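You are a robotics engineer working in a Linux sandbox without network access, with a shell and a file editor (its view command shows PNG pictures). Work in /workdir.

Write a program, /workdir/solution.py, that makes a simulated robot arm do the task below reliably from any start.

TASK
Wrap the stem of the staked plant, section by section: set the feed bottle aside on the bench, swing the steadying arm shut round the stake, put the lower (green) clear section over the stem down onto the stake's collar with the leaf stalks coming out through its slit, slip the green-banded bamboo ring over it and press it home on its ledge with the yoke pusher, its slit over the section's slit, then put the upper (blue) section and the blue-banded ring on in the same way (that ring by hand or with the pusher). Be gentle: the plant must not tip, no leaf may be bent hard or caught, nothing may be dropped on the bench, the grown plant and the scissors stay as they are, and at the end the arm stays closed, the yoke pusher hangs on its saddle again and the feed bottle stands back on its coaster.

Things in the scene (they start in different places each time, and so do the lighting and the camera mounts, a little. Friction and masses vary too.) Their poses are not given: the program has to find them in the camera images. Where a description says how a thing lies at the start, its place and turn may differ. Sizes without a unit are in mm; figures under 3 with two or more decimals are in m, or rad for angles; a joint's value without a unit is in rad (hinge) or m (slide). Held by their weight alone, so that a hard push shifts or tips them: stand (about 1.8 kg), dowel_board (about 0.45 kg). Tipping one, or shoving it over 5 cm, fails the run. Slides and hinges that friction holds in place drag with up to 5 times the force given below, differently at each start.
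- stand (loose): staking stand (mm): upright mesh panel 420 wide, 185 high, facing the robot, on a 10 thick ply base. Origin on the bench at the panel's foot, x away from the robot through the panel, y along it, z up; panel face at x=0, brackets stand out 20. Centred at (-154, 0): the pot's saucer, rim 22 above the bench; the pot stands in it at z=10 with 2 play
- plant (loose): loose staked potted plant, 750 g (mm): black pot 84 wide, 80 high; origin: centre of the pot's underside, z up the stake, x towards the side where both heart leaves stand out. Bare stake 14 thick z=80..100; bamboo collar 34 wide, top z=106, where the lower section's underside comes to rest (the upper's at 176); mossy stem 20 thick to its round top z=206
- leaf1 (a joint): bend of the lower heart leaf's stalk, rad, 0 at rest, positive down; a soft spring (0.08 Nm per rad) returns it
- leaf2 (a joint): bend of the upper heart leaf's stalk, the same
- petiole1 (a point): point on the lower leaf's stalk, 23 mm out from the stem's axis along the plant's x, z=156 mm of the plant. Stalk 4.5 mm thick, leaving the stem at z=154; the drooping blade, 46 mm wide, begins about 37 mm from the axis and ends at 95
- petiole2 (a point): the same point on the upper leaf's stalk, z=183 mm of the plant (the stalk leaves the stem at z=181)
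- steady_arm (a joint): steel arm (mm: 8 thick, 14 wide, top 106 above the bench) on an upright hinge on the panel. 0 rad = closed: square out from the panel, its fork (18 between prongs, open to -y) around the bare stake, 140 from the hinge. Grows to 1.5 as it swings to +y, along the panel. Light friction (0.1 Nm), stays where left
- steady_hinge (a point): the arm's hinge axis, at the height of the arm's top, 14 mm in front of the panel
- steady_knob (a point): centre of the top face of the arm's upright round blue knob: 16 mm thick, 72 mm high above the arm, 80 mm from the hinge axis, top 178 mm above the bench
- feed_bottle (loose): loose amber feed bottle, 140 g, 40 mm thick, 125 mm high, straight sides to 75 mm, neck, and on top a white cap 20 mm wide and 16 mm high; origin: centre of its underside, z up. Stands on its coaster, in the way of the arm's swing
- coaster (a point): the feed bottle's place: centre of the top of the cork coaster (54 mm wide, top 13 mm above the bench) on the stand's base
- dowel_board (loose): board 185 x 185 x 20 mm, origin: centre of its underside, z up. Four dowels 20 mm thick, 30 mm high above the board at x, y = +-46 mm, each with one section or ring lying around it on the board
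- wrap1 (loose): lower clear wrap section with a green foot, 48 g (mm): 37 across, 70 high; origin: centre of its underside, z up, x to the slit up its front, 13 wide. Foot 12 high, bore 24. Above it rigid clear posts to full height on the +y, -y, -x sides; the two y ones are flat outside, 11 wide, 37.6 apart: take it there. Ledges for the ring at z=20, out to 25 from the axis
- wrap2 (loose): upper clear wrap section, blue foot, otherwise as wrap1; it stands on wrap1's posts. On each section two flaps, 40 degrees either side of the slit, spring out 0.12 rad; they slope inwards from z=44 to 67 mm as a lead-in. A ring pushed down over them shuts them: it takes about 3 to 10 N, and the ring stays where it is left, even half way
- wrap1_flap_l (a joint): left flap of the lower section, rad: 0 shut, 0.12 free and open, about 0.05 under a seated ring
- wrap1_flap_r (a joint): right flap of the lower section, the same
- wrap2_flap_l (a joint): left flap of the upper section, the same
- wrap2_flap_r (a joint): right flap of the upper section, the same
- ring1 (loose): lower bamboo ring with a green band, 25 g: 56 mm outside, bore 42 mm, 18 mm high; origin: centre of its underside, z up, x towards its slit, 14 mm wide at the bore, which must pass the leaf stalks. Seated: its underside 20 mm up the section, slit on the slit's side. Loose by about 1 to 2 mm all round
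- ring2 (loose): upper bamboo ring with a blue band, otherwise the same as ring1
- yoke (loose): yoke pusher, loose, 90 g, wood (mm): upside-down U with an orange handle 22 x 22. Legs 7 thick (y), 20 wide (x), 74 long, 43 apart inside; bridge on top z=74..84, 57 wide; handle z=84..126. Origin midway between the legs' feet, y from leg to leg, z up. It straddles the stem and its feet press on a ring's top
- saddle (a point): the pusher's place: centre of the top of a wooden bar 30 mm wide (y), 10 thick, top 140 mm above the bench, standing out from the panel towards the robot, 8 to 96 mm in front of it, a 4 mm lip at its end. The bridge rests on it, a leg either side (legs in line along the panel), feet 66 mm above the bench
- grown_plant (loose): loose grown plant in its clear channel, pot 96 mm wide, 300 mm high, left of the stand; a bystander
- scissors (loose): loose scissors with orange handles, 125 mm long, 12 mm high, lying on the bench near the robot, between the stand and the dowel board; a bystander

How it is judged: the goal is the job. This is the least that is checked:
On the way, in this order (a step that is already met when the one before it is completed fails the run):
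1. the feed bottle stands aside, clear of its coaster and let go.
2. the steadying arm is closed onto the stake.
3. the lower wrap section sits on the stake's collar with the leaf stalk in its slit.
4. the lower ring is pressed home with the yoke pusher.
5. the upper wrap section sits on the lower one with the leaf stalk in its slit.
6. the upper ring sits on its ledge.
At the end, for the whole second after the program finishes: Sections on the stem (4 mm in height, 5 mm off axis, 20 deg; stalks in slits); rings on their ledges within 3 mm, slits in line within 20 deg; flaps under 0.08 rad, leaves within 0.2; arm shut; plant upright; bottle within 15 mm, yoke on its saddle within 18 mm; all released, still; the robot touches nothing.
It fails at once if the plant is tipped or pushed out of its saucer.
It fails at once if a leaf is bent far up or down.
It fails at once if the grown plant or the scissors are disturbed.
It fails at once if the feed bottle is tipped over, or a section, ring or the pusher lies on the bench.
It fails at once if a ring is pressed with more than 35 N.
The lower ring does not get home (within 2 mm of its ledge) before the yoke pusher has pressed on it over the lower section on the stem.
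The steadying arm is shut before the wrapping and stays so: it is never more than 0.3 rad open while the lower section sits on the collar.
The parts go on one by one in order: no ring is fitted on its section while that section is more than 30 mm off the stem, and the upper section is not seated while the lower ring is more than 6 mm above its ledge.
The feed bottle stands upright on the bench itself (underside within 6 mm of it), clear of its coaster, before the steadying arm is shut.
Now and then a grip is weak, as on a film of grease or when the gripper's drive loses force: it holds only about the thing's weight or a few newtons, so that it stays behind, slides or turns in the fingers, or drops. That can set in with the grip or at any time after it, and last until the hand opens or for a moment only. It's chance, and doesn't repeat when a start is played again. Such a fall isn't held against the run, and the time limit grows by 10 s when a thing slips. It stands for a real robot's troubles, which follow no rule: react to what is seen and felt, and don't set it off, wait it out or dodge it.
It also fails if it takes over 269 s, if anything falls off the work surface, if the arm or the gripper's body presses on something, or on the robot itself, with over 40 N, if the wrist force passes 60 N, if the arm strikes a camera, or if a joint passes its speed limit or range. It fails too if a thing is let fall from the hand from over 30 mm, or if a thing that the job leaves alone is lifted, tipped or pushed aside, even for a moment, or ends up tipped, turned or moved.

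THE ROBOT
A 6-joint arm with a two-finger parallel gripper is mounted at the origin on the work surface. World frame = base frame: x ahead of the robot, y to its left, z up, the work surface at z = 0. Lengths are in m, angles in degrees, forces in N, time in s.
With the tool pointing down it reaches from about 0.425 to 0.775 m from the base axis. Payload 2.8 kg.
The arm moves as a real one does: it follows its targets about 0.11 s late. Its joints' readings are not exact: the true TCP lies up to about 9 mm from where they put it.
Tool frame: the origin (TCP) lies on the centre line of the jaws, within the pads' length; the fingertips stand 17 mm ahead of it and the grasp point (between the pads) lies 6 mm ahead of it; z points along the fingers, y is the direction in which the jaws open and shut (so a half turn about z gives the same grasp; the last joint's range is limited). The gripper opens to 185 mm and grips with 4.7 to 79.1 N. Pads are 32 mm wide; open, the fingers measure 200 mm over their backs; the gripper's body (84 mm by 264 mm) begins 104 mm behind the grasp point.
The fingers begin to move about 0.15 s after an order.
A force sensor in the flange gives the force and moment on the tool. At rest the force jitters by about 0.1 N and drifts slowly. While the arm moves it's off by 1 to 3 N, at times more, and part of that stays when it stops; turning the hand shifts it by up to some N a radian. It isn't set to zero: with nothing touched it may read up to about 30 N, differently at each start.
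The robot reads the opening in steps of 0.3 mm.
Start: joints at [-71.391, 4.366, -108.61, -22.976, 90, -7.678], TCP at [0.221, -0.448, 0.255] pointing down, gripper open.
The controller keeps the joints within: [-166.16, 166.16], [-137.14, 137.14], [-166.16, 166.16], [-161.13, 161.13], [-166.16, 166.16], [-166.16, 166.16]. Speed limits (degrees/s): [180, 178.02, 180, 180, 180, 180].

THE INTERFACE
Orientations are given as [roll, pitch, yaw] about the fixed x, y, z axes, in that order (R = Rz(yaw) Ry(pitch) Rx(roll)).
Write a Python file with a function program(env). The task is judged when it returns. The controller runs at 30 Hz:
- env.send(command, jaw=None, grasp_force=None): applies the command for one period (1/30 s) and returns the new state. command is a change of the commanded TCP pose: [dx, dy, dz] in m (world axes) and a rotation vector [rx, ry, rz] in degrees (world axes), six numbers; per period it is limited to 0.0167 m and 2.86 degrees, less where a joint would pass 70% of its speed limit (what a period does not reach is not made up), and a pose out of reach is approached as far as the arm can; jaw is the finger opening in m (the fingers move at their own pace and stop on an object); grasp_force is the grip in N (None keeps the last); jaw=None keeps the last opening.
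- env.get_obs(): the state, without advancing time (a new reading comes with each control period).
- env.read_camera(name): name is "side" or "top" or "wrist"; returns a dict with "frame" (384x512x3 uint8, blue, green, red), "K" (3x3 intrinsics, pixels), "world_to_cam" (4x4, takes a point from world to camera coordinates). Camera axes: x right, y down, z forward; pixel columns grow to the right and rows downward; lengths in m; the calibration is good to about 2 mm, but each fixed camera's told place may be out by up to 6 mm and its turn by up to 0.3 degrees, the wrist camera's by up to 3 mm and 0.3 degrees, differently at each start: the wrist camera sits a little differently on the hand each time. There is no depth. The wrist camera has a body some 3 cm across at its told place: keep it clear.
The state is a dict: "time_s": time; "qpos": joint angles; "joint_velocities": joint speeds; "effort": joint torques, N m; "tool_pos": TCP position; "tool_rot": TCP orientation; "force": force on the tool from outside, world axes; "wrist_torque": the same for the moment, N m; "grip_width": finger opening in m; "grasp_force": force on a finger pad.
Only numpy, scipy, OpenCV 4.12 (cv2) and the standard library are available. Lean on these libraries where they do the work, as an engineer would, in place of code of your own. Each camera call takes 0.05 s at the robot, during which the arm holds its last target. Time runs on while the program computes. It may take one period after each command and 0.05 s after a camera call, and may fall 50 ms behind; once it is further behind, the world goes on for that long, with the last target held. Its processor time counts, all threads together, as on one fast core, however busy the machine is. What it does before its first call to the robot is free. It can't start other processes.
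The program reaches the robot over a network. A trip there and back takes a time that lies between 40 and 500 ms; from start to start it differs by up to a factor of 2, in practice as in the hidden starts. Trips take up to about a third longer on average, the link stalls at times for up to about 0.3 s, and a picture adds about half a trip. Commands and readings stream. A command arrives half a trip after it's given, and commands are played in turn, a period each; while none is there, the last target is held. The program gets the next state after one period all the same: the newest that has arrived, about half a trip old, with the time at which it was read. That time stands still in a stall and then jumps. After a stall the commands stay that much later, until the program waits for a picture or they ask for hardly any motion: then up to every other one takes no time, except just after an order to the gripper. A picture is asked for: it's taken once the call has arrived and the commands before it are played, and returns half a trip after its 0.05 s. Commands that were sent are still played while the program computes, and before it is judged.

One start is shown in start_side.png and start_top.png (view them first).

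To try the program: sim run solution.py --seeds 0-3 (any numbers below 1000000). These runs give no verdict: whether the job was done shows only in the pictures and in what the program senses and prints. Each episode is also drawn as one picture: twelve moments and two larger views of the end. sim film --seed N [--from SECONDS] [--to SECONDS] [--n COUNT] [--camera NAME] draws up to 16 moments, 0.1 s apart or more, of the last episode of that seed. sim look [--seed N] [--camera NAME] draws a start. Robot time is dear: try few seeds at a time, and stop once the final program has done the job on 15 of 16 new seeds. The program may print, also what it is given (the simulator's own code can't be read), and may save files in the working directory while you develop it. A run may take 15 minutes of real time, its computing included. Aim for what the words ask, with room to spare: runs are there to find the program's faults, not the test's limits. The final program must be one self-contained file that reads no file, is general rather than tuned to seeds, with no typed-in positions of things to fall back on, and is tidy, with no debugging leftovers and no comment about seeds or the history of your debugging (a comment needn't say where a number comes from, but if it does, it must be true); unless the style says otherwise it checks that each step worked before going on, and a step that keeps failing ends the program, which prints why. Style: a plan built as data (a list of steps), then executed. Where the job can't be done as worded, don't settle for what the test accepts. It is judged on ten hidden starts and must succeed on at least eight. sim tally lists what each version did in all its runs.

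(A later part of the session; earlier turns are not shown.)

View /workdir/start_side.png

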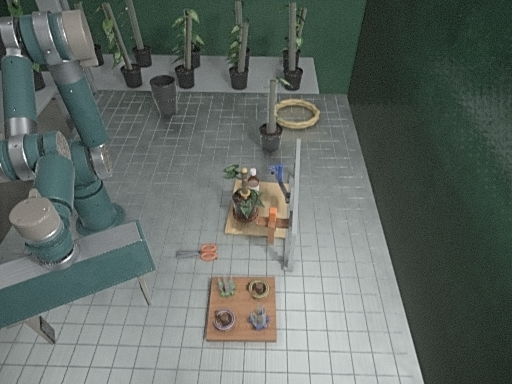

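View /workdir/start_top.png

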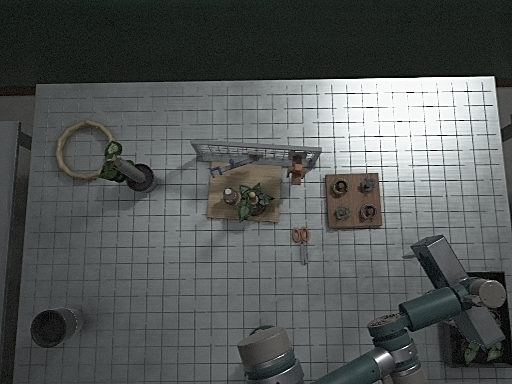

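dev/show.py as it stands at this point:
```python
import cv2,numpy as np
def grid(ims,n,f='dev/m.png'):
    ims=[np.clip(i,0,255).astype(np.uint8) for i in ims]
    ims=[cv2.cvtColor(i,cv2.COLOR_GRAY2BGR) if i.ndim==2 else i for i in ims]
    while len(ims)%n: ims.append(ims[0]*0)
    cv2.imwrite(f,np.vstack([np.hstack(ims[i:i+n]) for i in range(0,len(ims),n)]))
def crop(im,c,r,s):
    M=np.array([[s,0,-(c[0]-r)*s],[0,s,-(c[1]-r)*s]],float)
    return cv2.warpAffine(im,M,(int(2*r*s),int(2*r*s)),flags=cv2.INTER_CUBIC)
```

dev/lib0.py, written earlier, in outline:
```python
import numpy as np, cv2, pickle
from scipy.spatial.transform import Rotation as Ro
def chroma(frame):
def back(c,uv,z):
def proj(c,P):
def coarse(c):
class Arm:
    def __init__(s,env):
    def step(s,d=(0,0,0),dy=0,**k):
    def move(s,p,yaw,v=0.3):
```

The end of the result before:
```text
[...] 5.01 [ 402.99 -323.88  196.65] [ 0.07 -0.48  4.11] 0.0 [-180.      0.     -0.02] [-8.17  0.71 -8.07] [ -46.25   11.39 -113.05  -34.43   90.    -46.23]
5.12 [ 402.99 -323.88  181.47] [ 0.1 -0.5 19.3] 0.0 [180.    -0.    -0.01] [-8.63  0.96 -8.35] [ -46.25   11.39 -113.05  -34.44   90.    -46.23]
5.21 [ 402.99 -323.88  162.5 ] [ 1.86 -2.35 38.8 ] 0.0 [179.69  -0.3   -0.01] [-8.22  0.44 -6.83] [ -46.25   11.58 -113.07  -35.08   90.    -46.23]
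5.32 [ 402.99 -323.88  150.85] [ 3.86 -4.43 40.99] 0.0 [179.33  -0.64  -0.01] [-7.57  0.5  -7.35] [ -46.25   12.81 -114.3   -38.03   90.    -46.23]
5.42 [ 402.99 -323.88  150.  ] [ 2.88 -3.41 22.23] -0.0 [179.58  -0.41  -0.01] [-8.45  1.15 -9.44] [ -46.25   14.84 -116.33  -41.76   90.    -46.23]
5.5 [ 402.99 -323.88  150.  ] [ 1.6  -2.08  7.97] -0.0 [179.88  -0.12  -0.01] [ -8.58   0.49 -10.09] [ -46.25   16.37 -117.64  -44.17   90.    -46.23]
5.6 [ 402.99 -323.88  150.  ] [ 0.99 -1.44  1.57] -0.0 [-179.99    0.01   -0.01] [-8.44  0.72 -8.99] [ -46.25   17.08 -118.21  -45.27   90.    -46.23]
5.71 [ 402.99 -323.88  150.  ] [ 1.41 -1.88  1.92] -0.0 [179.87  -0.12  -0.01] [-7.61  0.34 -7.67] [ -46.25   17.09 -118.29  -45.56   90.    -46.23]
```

```bash
cd /workdir; cat > dev/t3.py <<'E'
import sys;sys.path.insert(0,'dev')
from show import *;from lib0 import *
S=pickle.load(open('data/survey_40299.pkl','rb'))['shots'];S1=pickle.load(open('data/survey_41591.pkl','rb'))['shots']
def rect(c,img,ctr,z,yaw,half,n=500):
    t=np.linspace(-half,half,n);X,Y=np.meshgrid(t,-t);a=np.radians(yaw)
    P=np.c_[ctr[0]+X.ravel()*np.cos(a)-Y.ravel()*np.sin(a),ctr[1]+X.ravel()*np.sin(a)+Y.ravel()*np.cos(a),np.full(n*n,z)]
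    uv=proj(c,P).reshape(n,n,2).astype(np.float32);return cv2.remap(img,uv,None,cv2.INTER_CUBIC)
rows=[[],[],[]]
for c,uv,z,yaw,h in((S[3],(264,122),.0435,195,.04),(S[4],(216,219),.0425,150,.04),(S1[4],(230,170),.0425,180,.04),(S1[10],(294,172),.2,6,.06)):
    ctr=back(c,uv,z)[0];rg,gb=chroma(c['frame'])
    for r,i in zip(rows,(c['frame']*1.4,128+rg*200,128+gb*200)):
        o=rect(c,i,ctr,z,yaw,h)
        if o.ndim==2:o=cv2.applyColorMap(np.clip(o,0,255).astype(np.uint8),cv2.COLORMAP_TURBO)
        r.append(o)
grid(sum(rows,[]),4)
for n,c,uv in(('ball',S[8],(289,219)),('ball',S[6],(291,222)),('ball',S1[8],(307,203)),('ply',S[8],(350,90)),('ply',S[6],(280,60)),('cap',S[8],(196,155)),('cap',S1[8],(198,171)),('shoulder',S[8],(210,140)),('knob',S[8],(210,60)),('handle',S[10],(308,220)),('handle',S1[10],(294,176)),('saddle',S1[10],(290,120)),('saddle',S[10],(305,168)),('leaf',S[8],(272,260)),('leafc',S[8],(290,270)),('leafg',S1[12],(300,150)),('coaster',S[6],(285,107)),('board',S[4],(300,200)),('gband',S[4],(332,266)),('bband',S[4],(243,220)),('gledge',S[3],(288,113)),('bledge',S[3],(238,212))):
    rg,gb=chroma(c['frame']);print(n,c['frame'][uv[1],uv[0]],round(rg[uv[1],uv[0]],2),round(gb[uv[1],uv[0]],2))
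o=[]
for c,st,yaw in((S[5],(487.4,-68.2),-6.8),(S1[5],(483.5,75.7),6.3)):
    for z in(.016,.113): o.append(rect(c,c['frame']*1.3,np.array(st)/1e3,z,yaw,.2,800))
grid(o,2,'dev/m2.png')
E
python3 dev/t3.py
```

View /workdir/dev/m.png

View /workdir/dev/m2.png

```text
ball [54 79 97] 0.19 0.36
ball [108 151 181] 0.18 0.33
ball [ 78 108 129] 0.17 0.32
ply [61 80 93] 0.14 0.25
ply [124 155 176] 0.12 0.21
cap [117 120 122] 0.02 0.03
cap [133 142 140] -0.01 0.06
shoulder [65 69 78] 0.11 0.06
knob [92 51 37] -0.28 -0.54
handle [ 59  90 144] 0.46 0.39
handle [ 71 101 164] 0.47 0.34
saddle [ 70  87 117] 0.28 0.2
saddle [49 65 92] 0.34 0.3
leaf [24 41 26] -0.44 0.51
leafc [57 75 66] -0.13 0.26
leafg [ 91 107  98] -0.08 0.16
coaster [ 79 103 130] 0.23 0.26
board [ 82 108 145] 0.29 0.26
gband [58 92 80] -0.1 0.41
bband [105  73  80] 0.1 -0.31
gledge [66 93 65] -0.34 0.34
bledge [98 59 48] -0.19 -0.48
```

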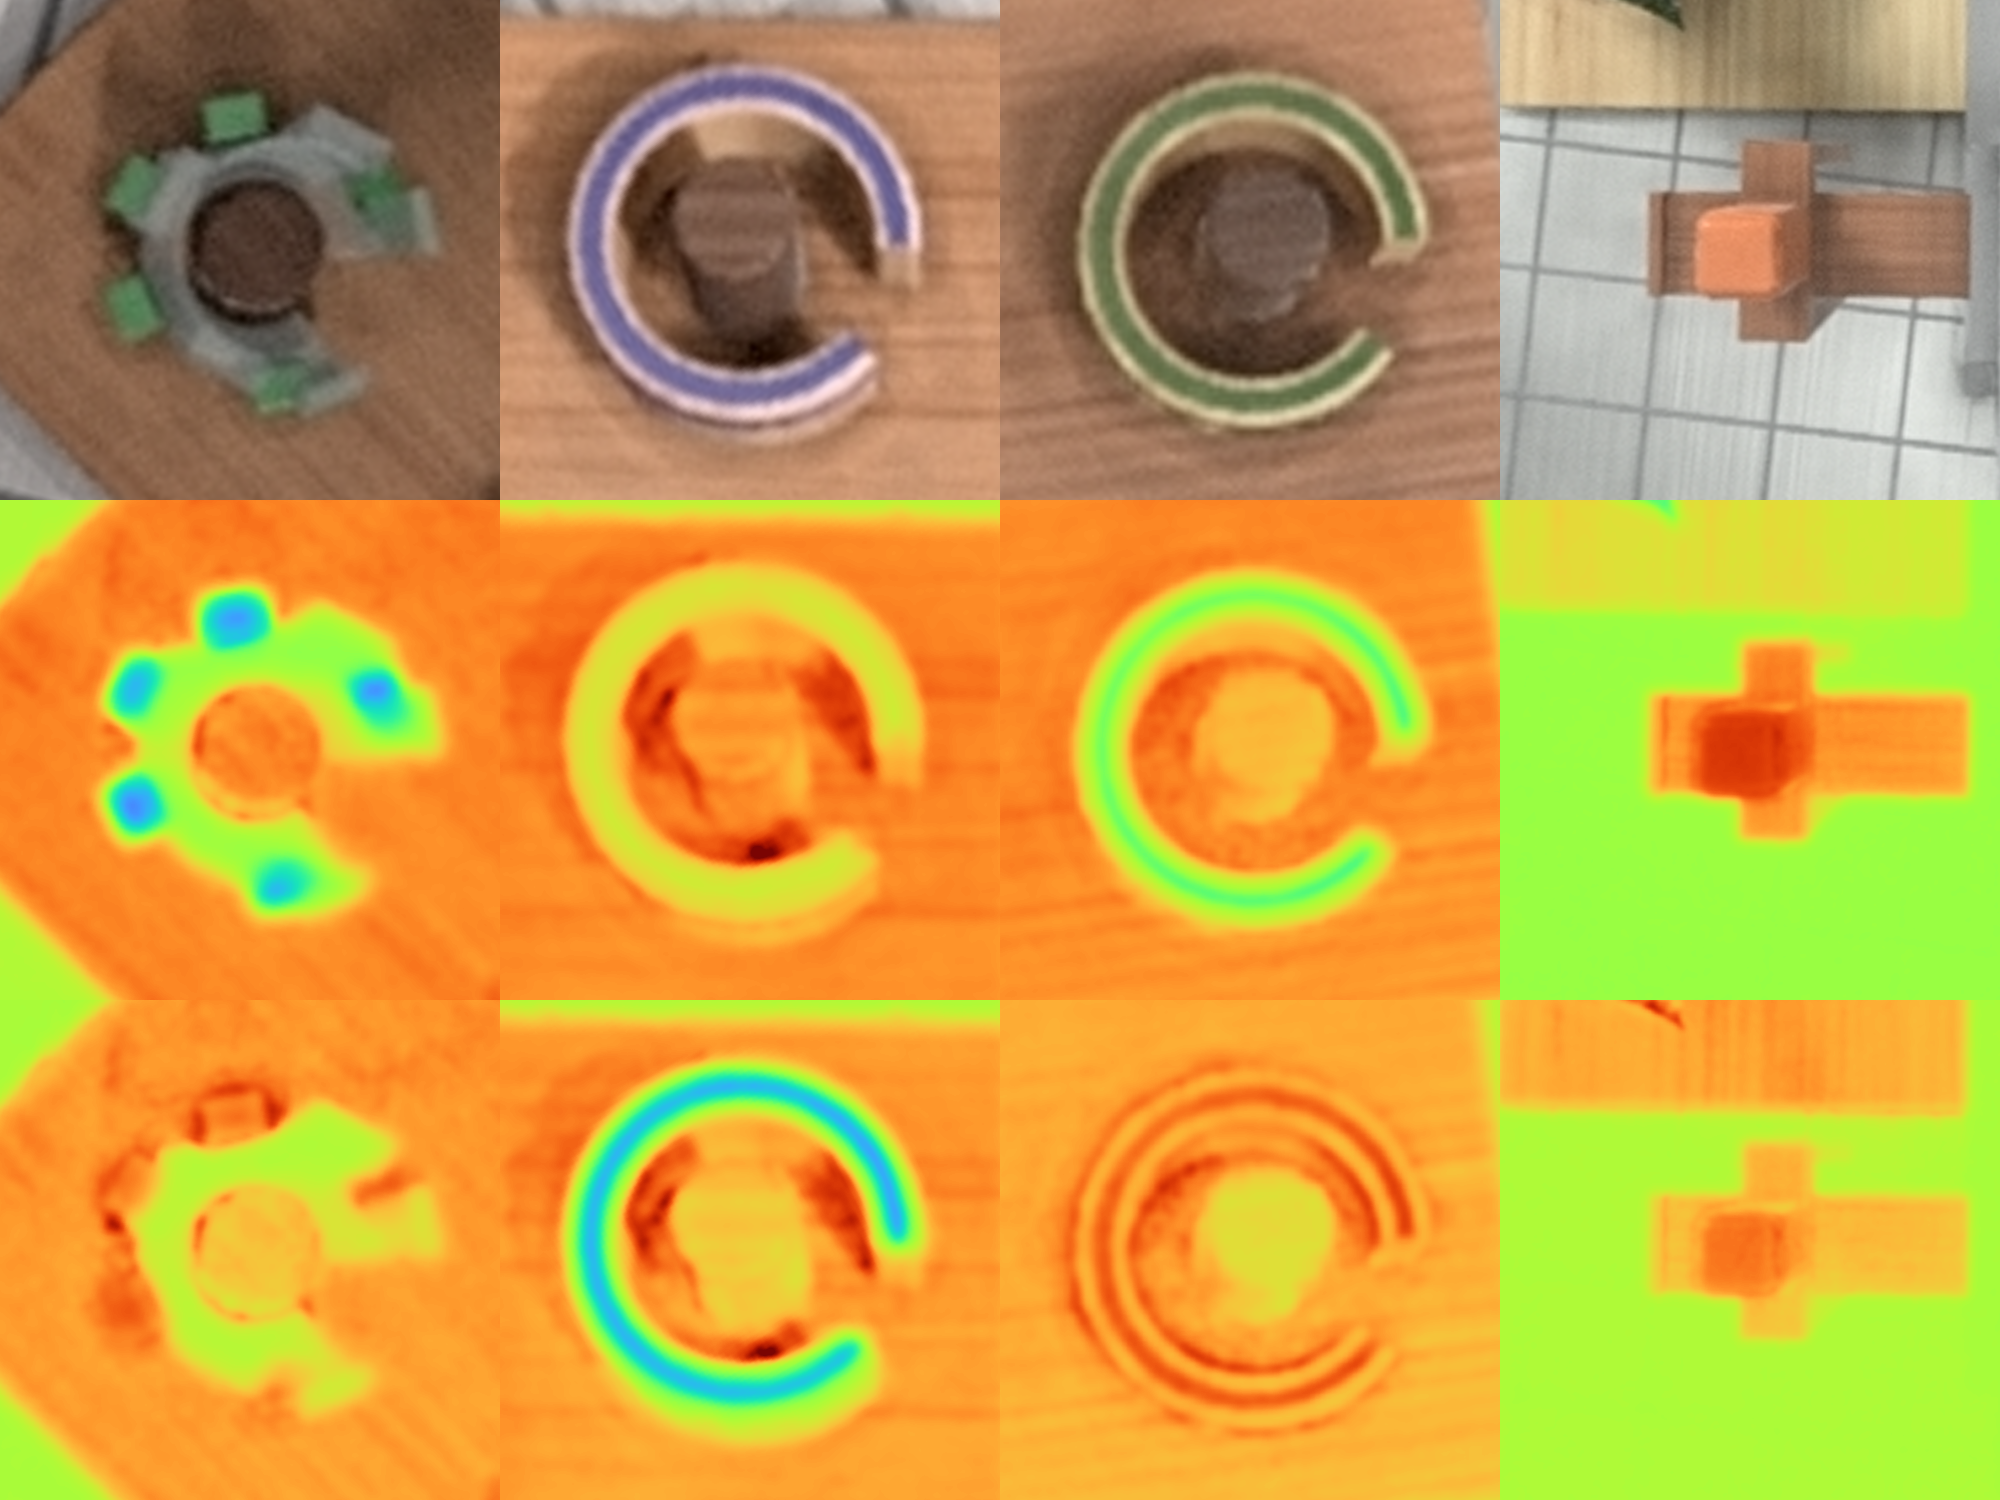

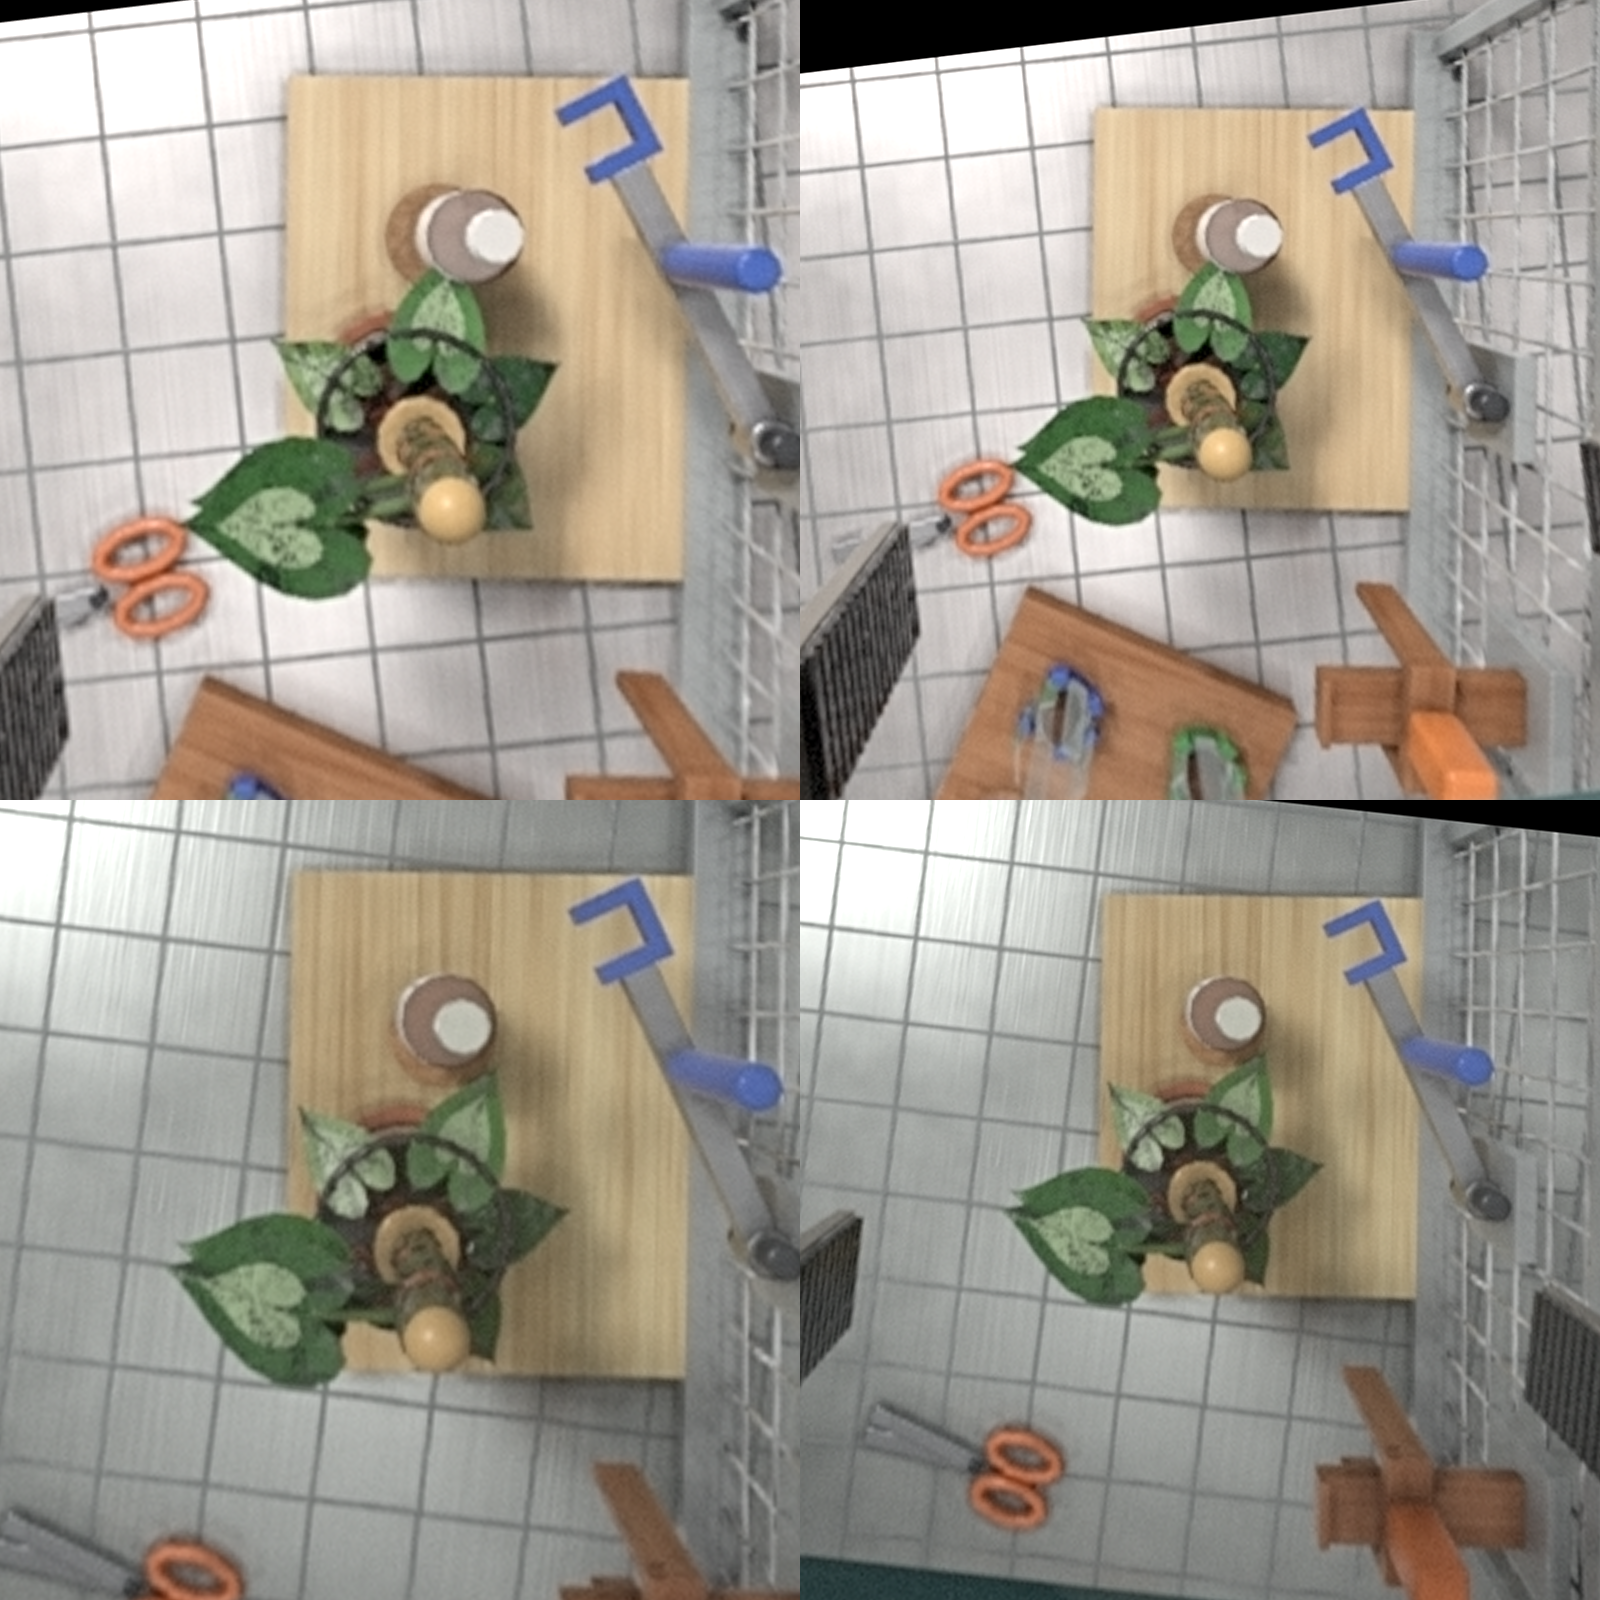

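```bash
cd /workdir; for s in $(seq 12 59); do sim look --seed $s --camera top; done | tail -1; cat > dev/t4.py <<'E'
import sys;sys.path.insert(0,'dev')
from show import *;from lib0 import *;import glob
np.set_printoptions(precision=0,suppress=True,linewidth=170)
D=pickle.load(open('data/survey_40299.pkl','rb'));top=D['top']
fs=sorted(glob.glob('pics/look_*.png'),key=lambda f:int(f[10:-4]))[4:]
acc=[]
for k,f in enumerate(fs):
    c=dict(top);c['frame']=cv2.imread(f);r=coarse(c)
    try:
        board=min(r,key=lambda q:abs(q[1][0]-185)+abs(q[1][1]-185));base=min(r,key=lambda q:abs(max(q[1])-245)+abs(min(q[1])-190))
    except: print(k,'fail');continue
    a=np.radians((base[2]+45)%90-45);R=np.array([[np.cos(a),-np.sin(a)],[np.sin(a),np.cos(a)]]);O=np.array(base[0])+R@[112,-33]
    b=np.radians(board[2]+45+np.arange(4)*90);P=(np.array(board[0])+65*np.c_[np.cos(b),np.sin(b)]-O)@R
    dp=np.hypot(P[:,0],np.minimum(P[:,1]+210,0));dy=np.hypot(P[:,0]+60,P[:,1]+145)
    print(k,O,round(np.degrees(a)),np.array(base[1]),np.array(board[0]),np.array(board[1]),'panel',P[dp.argmin()],round(dp.min()),'yoke',round(dy.min()))
    X,Y=np.meshgrid(np.arange(-400,150,1.),np.arange(550,-550,-1.));W=(np.c_[X.ravel(),Y.ravel()]@R.T+O)/1e3
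    acc.append(cv2.remap(c['frame'],proj(c,np.c_[W,W[:,0]*0]).reshape(*X.shape,2).astype(np.float32),None,1))
acc=np.array([a/np.median(a)*130 for a in acc]);grid([acc.mean(0),acc.min(0)],2)
S1=pickle.load(open('data/survey_41591.pkl','rb'))['shots']
grid([cv2.resize(s['frame'],None,fx=2,fy=2,interpolation=cv2.INTER_CUBIC)*1.3 for s in (S1[7],S1[10],S1[5],S1[11])],2,'dev/m2.png')
E
python3 dev/t4.py
```

View /workdir/dev/m.png

View /workdir/dev/m2.png

```text
picture: /workdir/pics/look_64.png
0 [634. -83.] -7 [236. 184.] [ 402. -324.] [187. 187.] panel [-140. -243.] 144 yoke 127
1 [625. 116.] 6 [193. 248.] [ 410. -307.] [186. 185.] panel [-217. -348.] 257 yoke 257
2 [651.  13.] -5 [244. 196.] [ 516. -328.] [193. 192.] panel [ -58. -307.] 113 yoke 162
3 [651. 108.] 1 [187. 238.] [ 605. -293.] [186. 185.] panel [  -8. -351.] 142 yoke 213
4 [643.  67.] -3 [238. 188.] [ 493. -275.] [181. 183.] panel [ -89. -299.] 126 yoke 157
5 [ 700. -305.] 6 [183. 184.] [ 585. -283.] [183. 184.] panel [-66.  79.] 66 yoke 132
6 [689.  93.] -2 [244. 190.] [ 505. -379.] [185. 188.] panel [-117. -437.] 256 yoke 298
7 [649.  54.] -4 [244. 192.] [ 493. -312.] [184. 187.] panel [ -95. -321.] 146 yoke 179
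8 [670.  46.] 4 [188. 238.] [ 470. -400.] [181. 184.] panel [-186. -383.] 254 yoke 269
9 [692.   4.] 4 [187. 241.] [ 469. -394.] [184. 187.] panel [-208. -331.] 241 yoke 238
10 [648.  69.] -2 [236. 188.] [ 478. -377.] [184. 190.] panel [-131. -391.] 223 yoke 256
11 [727.  28.] -6 [239. 189.] [ 497. -339.] [188. 188.] panel [-134. -359.] 200 yoke 226
12 [654.  69.] -5 [244. 194.] [ 500. -297.] [185. 186.] panel [ -76. -334.] 146 yoke 190
13 [668.  18.] -2 [238. 191.] [ 478. -239.] [183. 184.] panel [-120. -287.] 143 yoke 114
14 [664. 145.] 5 [195. 243.] [ 540. -272.] [183. 185.] panel [-103. -376.] 195 yoke 235
15 fail
16 [635.  24.] -2 [245. 191.] [ 483. -333.] [190. 187.] panel [ -91. -318.] 141 yoke 176
17 [679. -79.] -3 [236. 187.] [ 407. -342.] [180. 181.] panel [-197. -258.] 203 yoke 178
18 [780. 580.] -22 [215. 211.] [ 476. -353.] [185. 185.] panel [  93. -918.] 714 yoke 788
19 [656.  63.] -6 [237. 188.] [ 518. -330.] [182. 181.] panel [ -50. -361.] 159 yoke 217
20 [633.  55.] 0 [183. 237.] [520.  87.] [183. 237.] panel [-66.  79.] 66 yoke 132
21 [ 533. -467.] -20 [184. 187.] [ 439. -398.] [184. 187.] panel [-66.  79.] 66 yoke 132
22 [685. 130.] 3 [193. 238.] [ 505. -356.] [189. 190.] panel [-169. -422.] 271 yoke 298
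23 [648.  35.] -5 [241. 189.] [ 479. -322.] [185. 185.] panel [ -99. -317.] 146 yoke 176
24 [636.  52.] 1 [190. 239.] [ 470. -292.] [185. 183.] panel [-118. -302.] 150 yoke 168
25 [639.  87.] 1 [183. 231.] [ 452. -226.] [177. 178.] panel [-133. -280.] 151 yoke 154
26 [648.  17.] 3 [190. 241.] [ 488. -307.] [183. 185.] panel [-135. -265.] 146 yoke 142
27 [719. -87.] -1 [237. 186.] [ 397. -382.] [187. 188.] panel [-261. -270.] 268 yoke 237
28 [652.  77.] -5 [238. 192.] [ 478. -292.] [185. 185.] panel [ -91. -341.] 159 yoke 198
29 [621.  48.] -1 [241. 186.] [ 493. -314.] [191. 193.] panel [ -90. -308.] 133 yoke 165
30 [689. -49.] 1 [195. 240.] [ 518. -376.] [185. 193.] panel [-155. -262.] 163 yoke 151
31 [569. -96.] -5 [243. 191.] [ 399. -395.] [186. 184.] panel [ -89. -275.] 111 yoke 134
32 [642.  32.] -2 [236. 189.] [ 492. -338.] [190. 189.] panel [ -87. -331.] 150 yoke 188
33 [666.  42.] -4 [244. 194.] [ 511. -328.] [189. 190.] panel [ -83. -333.] 148 yoke 189
34 [610.  45.] 3 [186. 235.] [ 486. -332.] [176. 180.] panel [-106. -318.] 151 yoke 179
35 [633.  44.] 8 [193. 243.] [ 472. -310.] [186. 184.] panel [-151. -297.] 174 yoke 177
36 [640.  68.] 0 [242. 189.] [ 478. -278.] [183. 182.] panel [-118. -297.] 147 yoke 163
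37 [657.  66.] 5 [197. 249.] [ 497. -296.] [189. 188.] panel [-138. -309.] 169 yoke 181
38 [639.  52.] 2 [184. 231.] [ 474. -282.] [183. 184.] panel [-136. -278.] 152 yoke 153
39 [596.  93.] -2 [242. 192.] [ 493. -392.] [182. 184.] panel [-108. -427.] 243 yoke 287
40 [607. 151.] -6 [241. 191.] [ 404. -413.] [186. 186.] panel [-156. -518.] 345 yoke 385
41 [ 617. -337.] -5 [177. 180.] [ 508. -294.] [177. 180.] panel [-66. -13.] 66 yoke 132
42 [640. 104.] 2 [181. 231.] [ 465. -250.] [177. 179.] panel [-164. -288.] 181 yoke 177
43 [678. 108.] 4 [193. 244.] [ 467. -402.] [186. 187.] panel [-184. -479.] 326 yoke 349
44 [637.  25.] 6 [199. 252.] [ 499. -304.] [190. 192.] panel [-118. -277.] 136 yoke 144
45 [666. 152.] 5 [192. 242.] [ 515. -366.] [186. 187.] panel [-145. -464.] 293 yoke 330
46 [653.  43.] 3 [189. 237.] [ 476. -291.] [178. 182.] panel [-145. -282.] 162 yoke 161
47 [589.  43.] -2 [241. 191.] [ 471. -396.] [188. 189.] panel [ -60. -391.] 191 yoke 246
48 [655.  36.] 1 [194. 241.] [ 496. -310.] [191. 190.] panel [-112. -304.] 146 yoke 167
49 [639.  45.] 4 [186. 238.] [ 478. -325.] [189. 185.] panel [-131. -324.] 173 yoke 192
50 [660.  47.] 7 [188. 236.] [ 495. -307.] [182. 186.] panel [-156. -290.] 175 yoke 174
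51 [676.  26.] -2 [242. 191.] [ 502. -326.] [188. 189.] panel [-122. -307.] 156 yoke 174
52 [597. -21.] -8 [241. 191.] [ 380. -318.] [187. 186.] panel [-117. -290.] 142 yoke 156
53 [633.  65.] 6 [192. 241.] [ 505. -291.] [183. 186.] panel [-122. -293.] 148 yoke 160
54 [647. 122.] 5 [185. 241.] [ 433. -273.] [186. 184.] panel [-187. -348.] 233 yoke 239
55 [601. 164.] -5 [247. 192.] [ 451. -289.] [179. 182.] panel [ -71. -413.] 215 yoke 268
56 [689. 116.] 4 [191. 243.] [ 603. -282.] [186. 185.] panel [ -81. -335.] 149 yoke 191
57 [648.  50.] -3 [240. 188.] [ 464. -303.] [184. 183.] panel [-121. -314.] 160 yoke 180
58 [660.  94.] -3 [244. 194.] [ 520. -279.] [184. 183.] panel [ -74. -336.] 146 yoke 191
59 [721.  13.] -2 [234. 193.] [ 482. -242.] [187. 189.] panel [-172. -232.] 174 yoke 142
```

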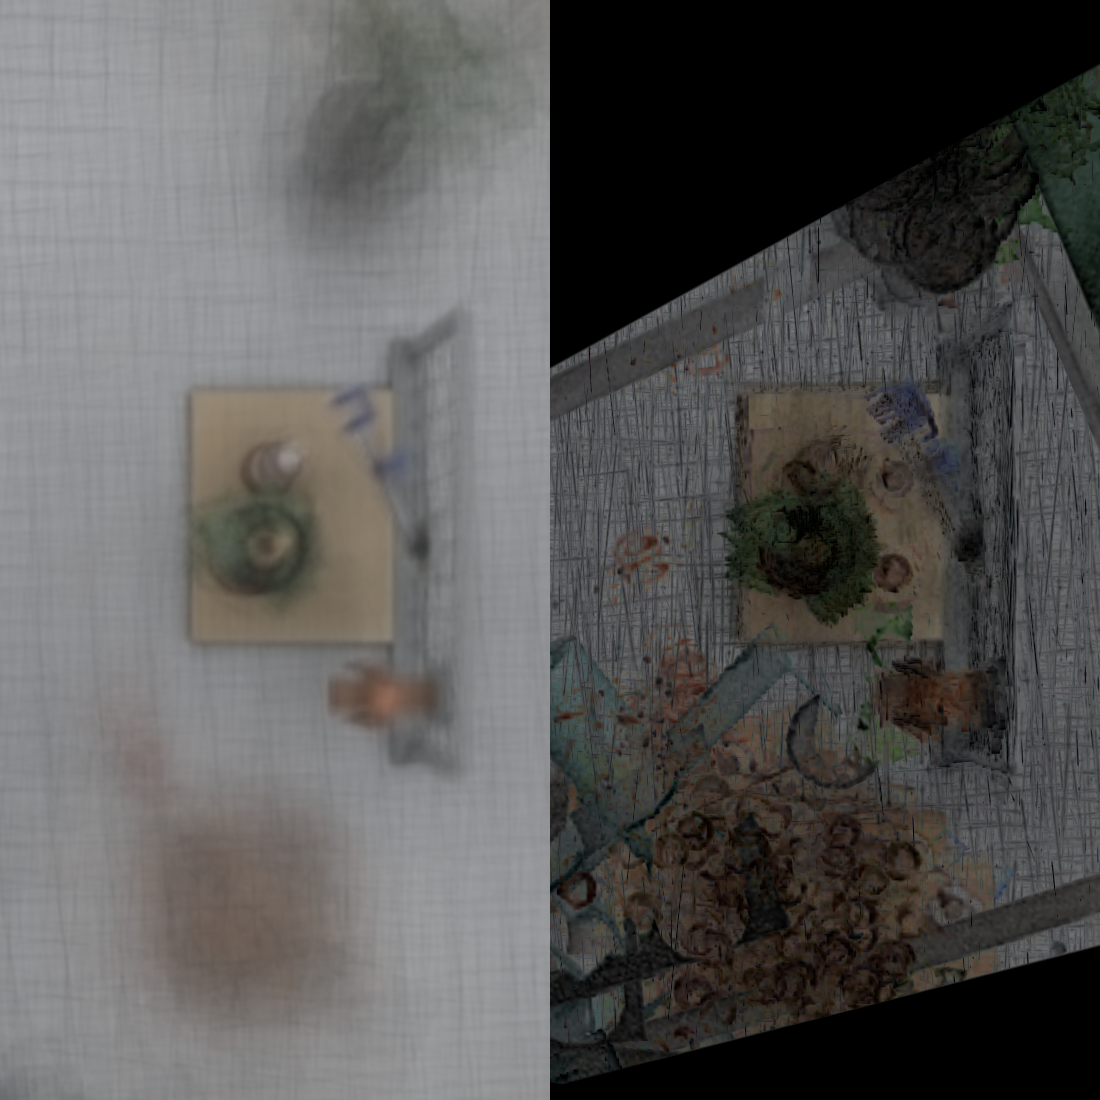

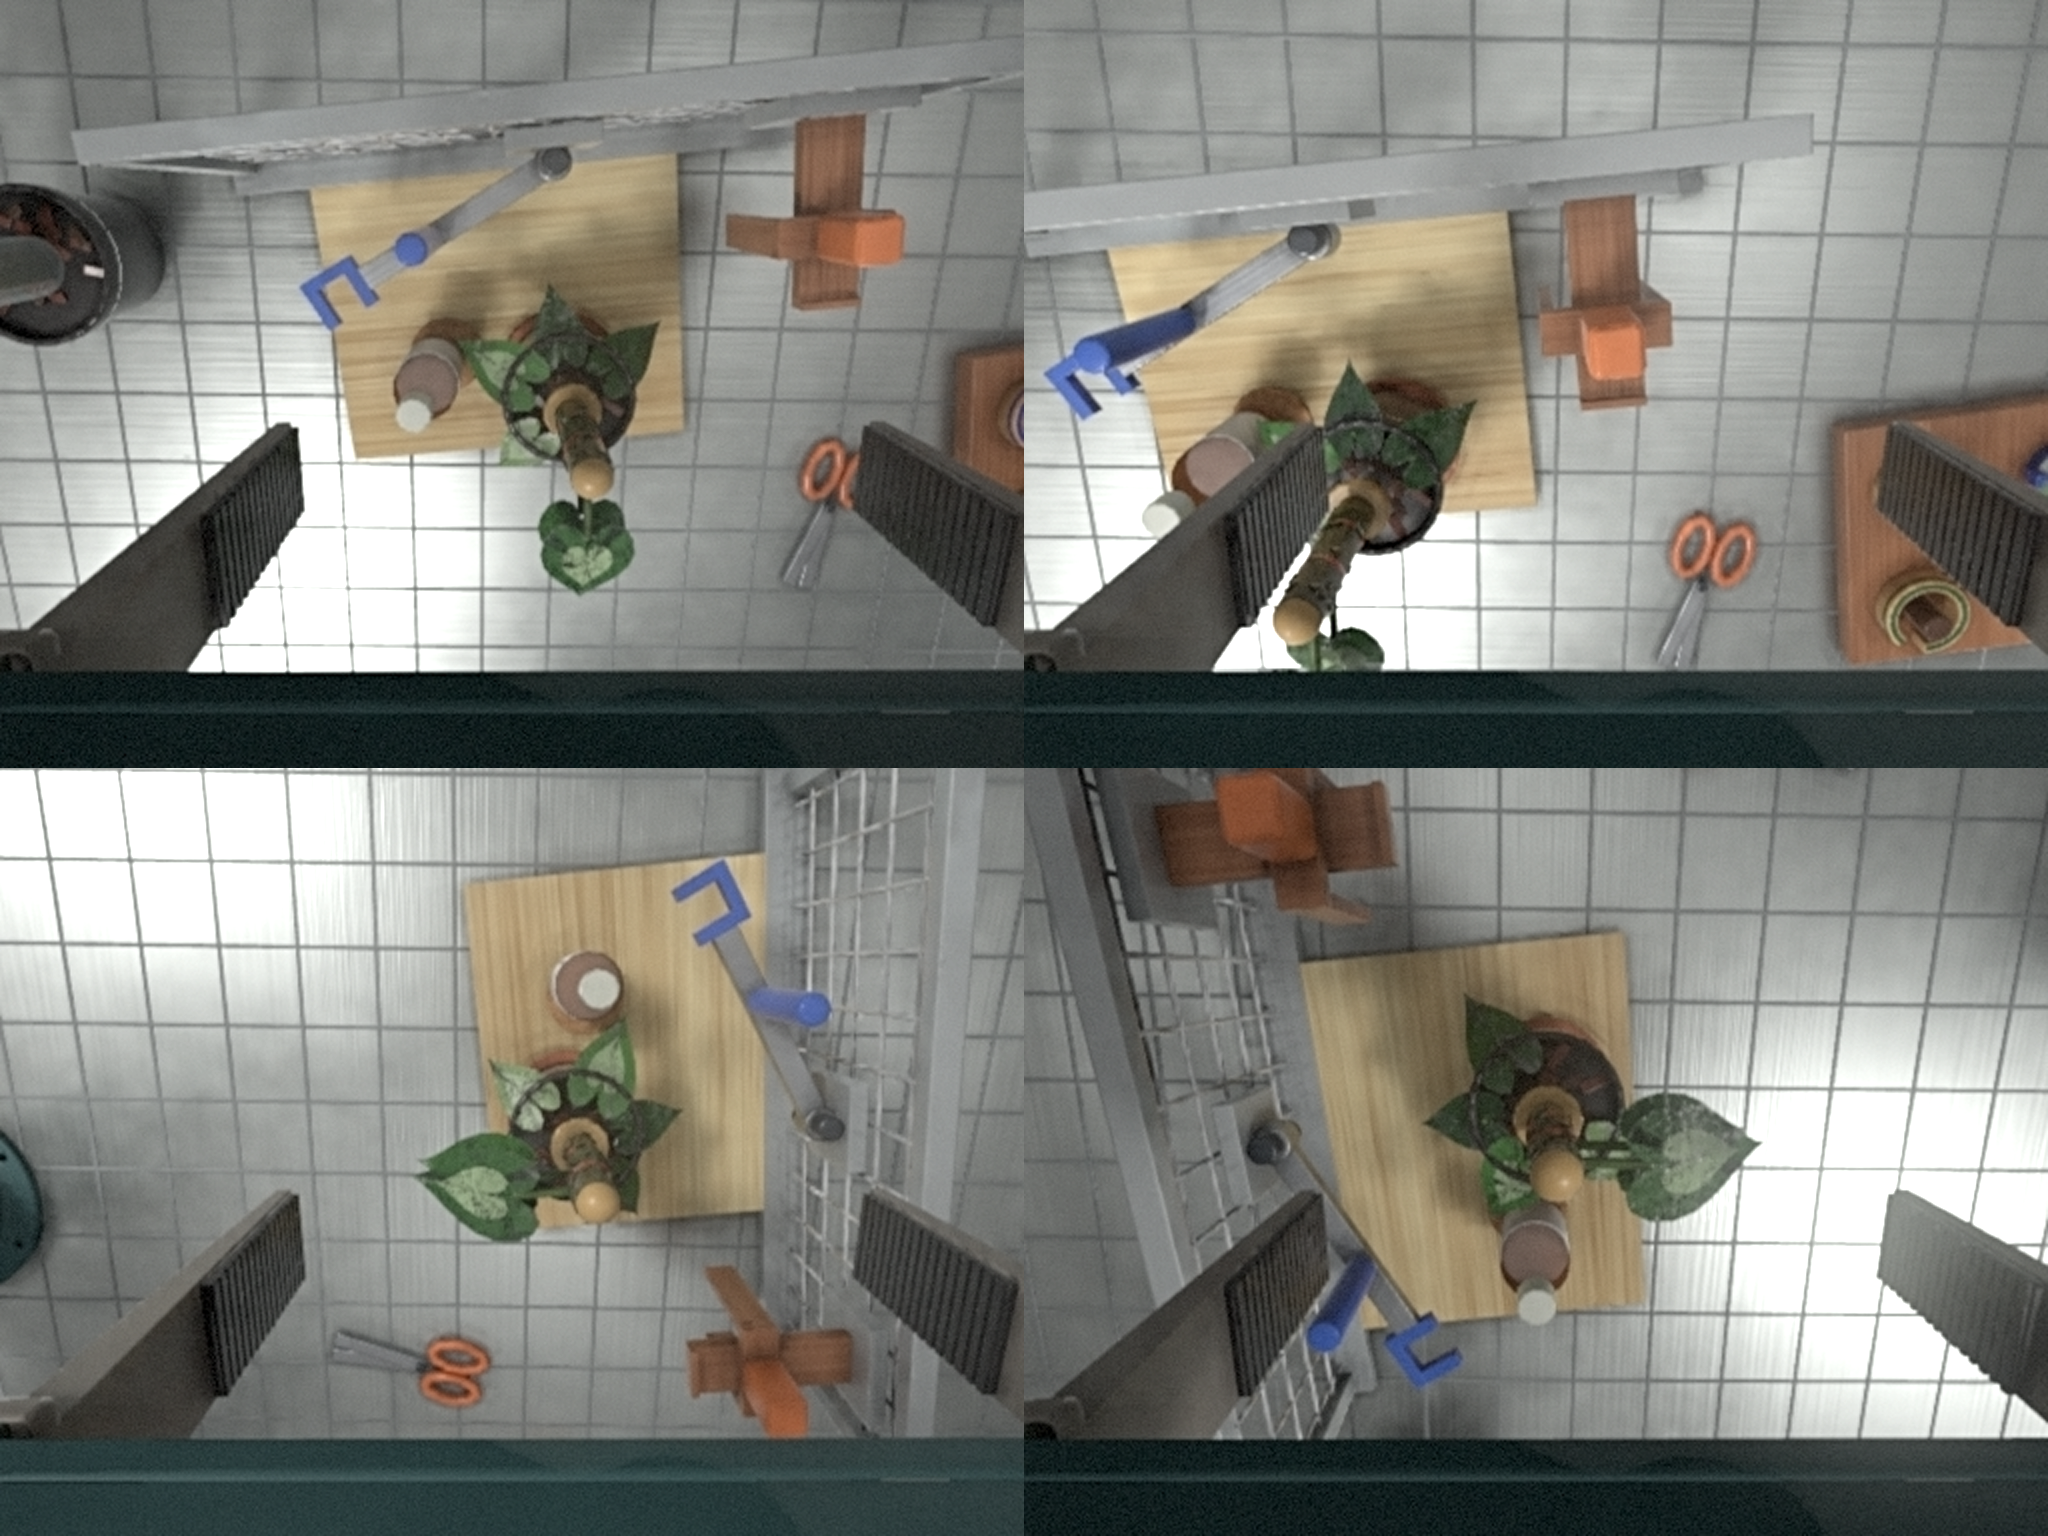

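```bash
cd /workdir; python3 -c "
import sys;sys.path.insert(0,'dev')
from show import *;from lib0 import *
o=[]
for k in(5,15,18,20,21,41):
    im=cv2.imread('pics/look_%d.png'%(k+5));rg,gb=chroma(im);print(np.median(rg),np.median(gb));o+=[im,100+(rg+gb-np.median(rg+gb))*250]
grid(o,4)"
```

View /workdir/dev/m.png

```text
-0.021727085 -0.008582592
0.003633976 -0.0098052025
-0.012400627 -0.025259495
-0.005431175 0.012541771
0.016904116 4.2915344e-06
0.008508205 -0.01787281
```

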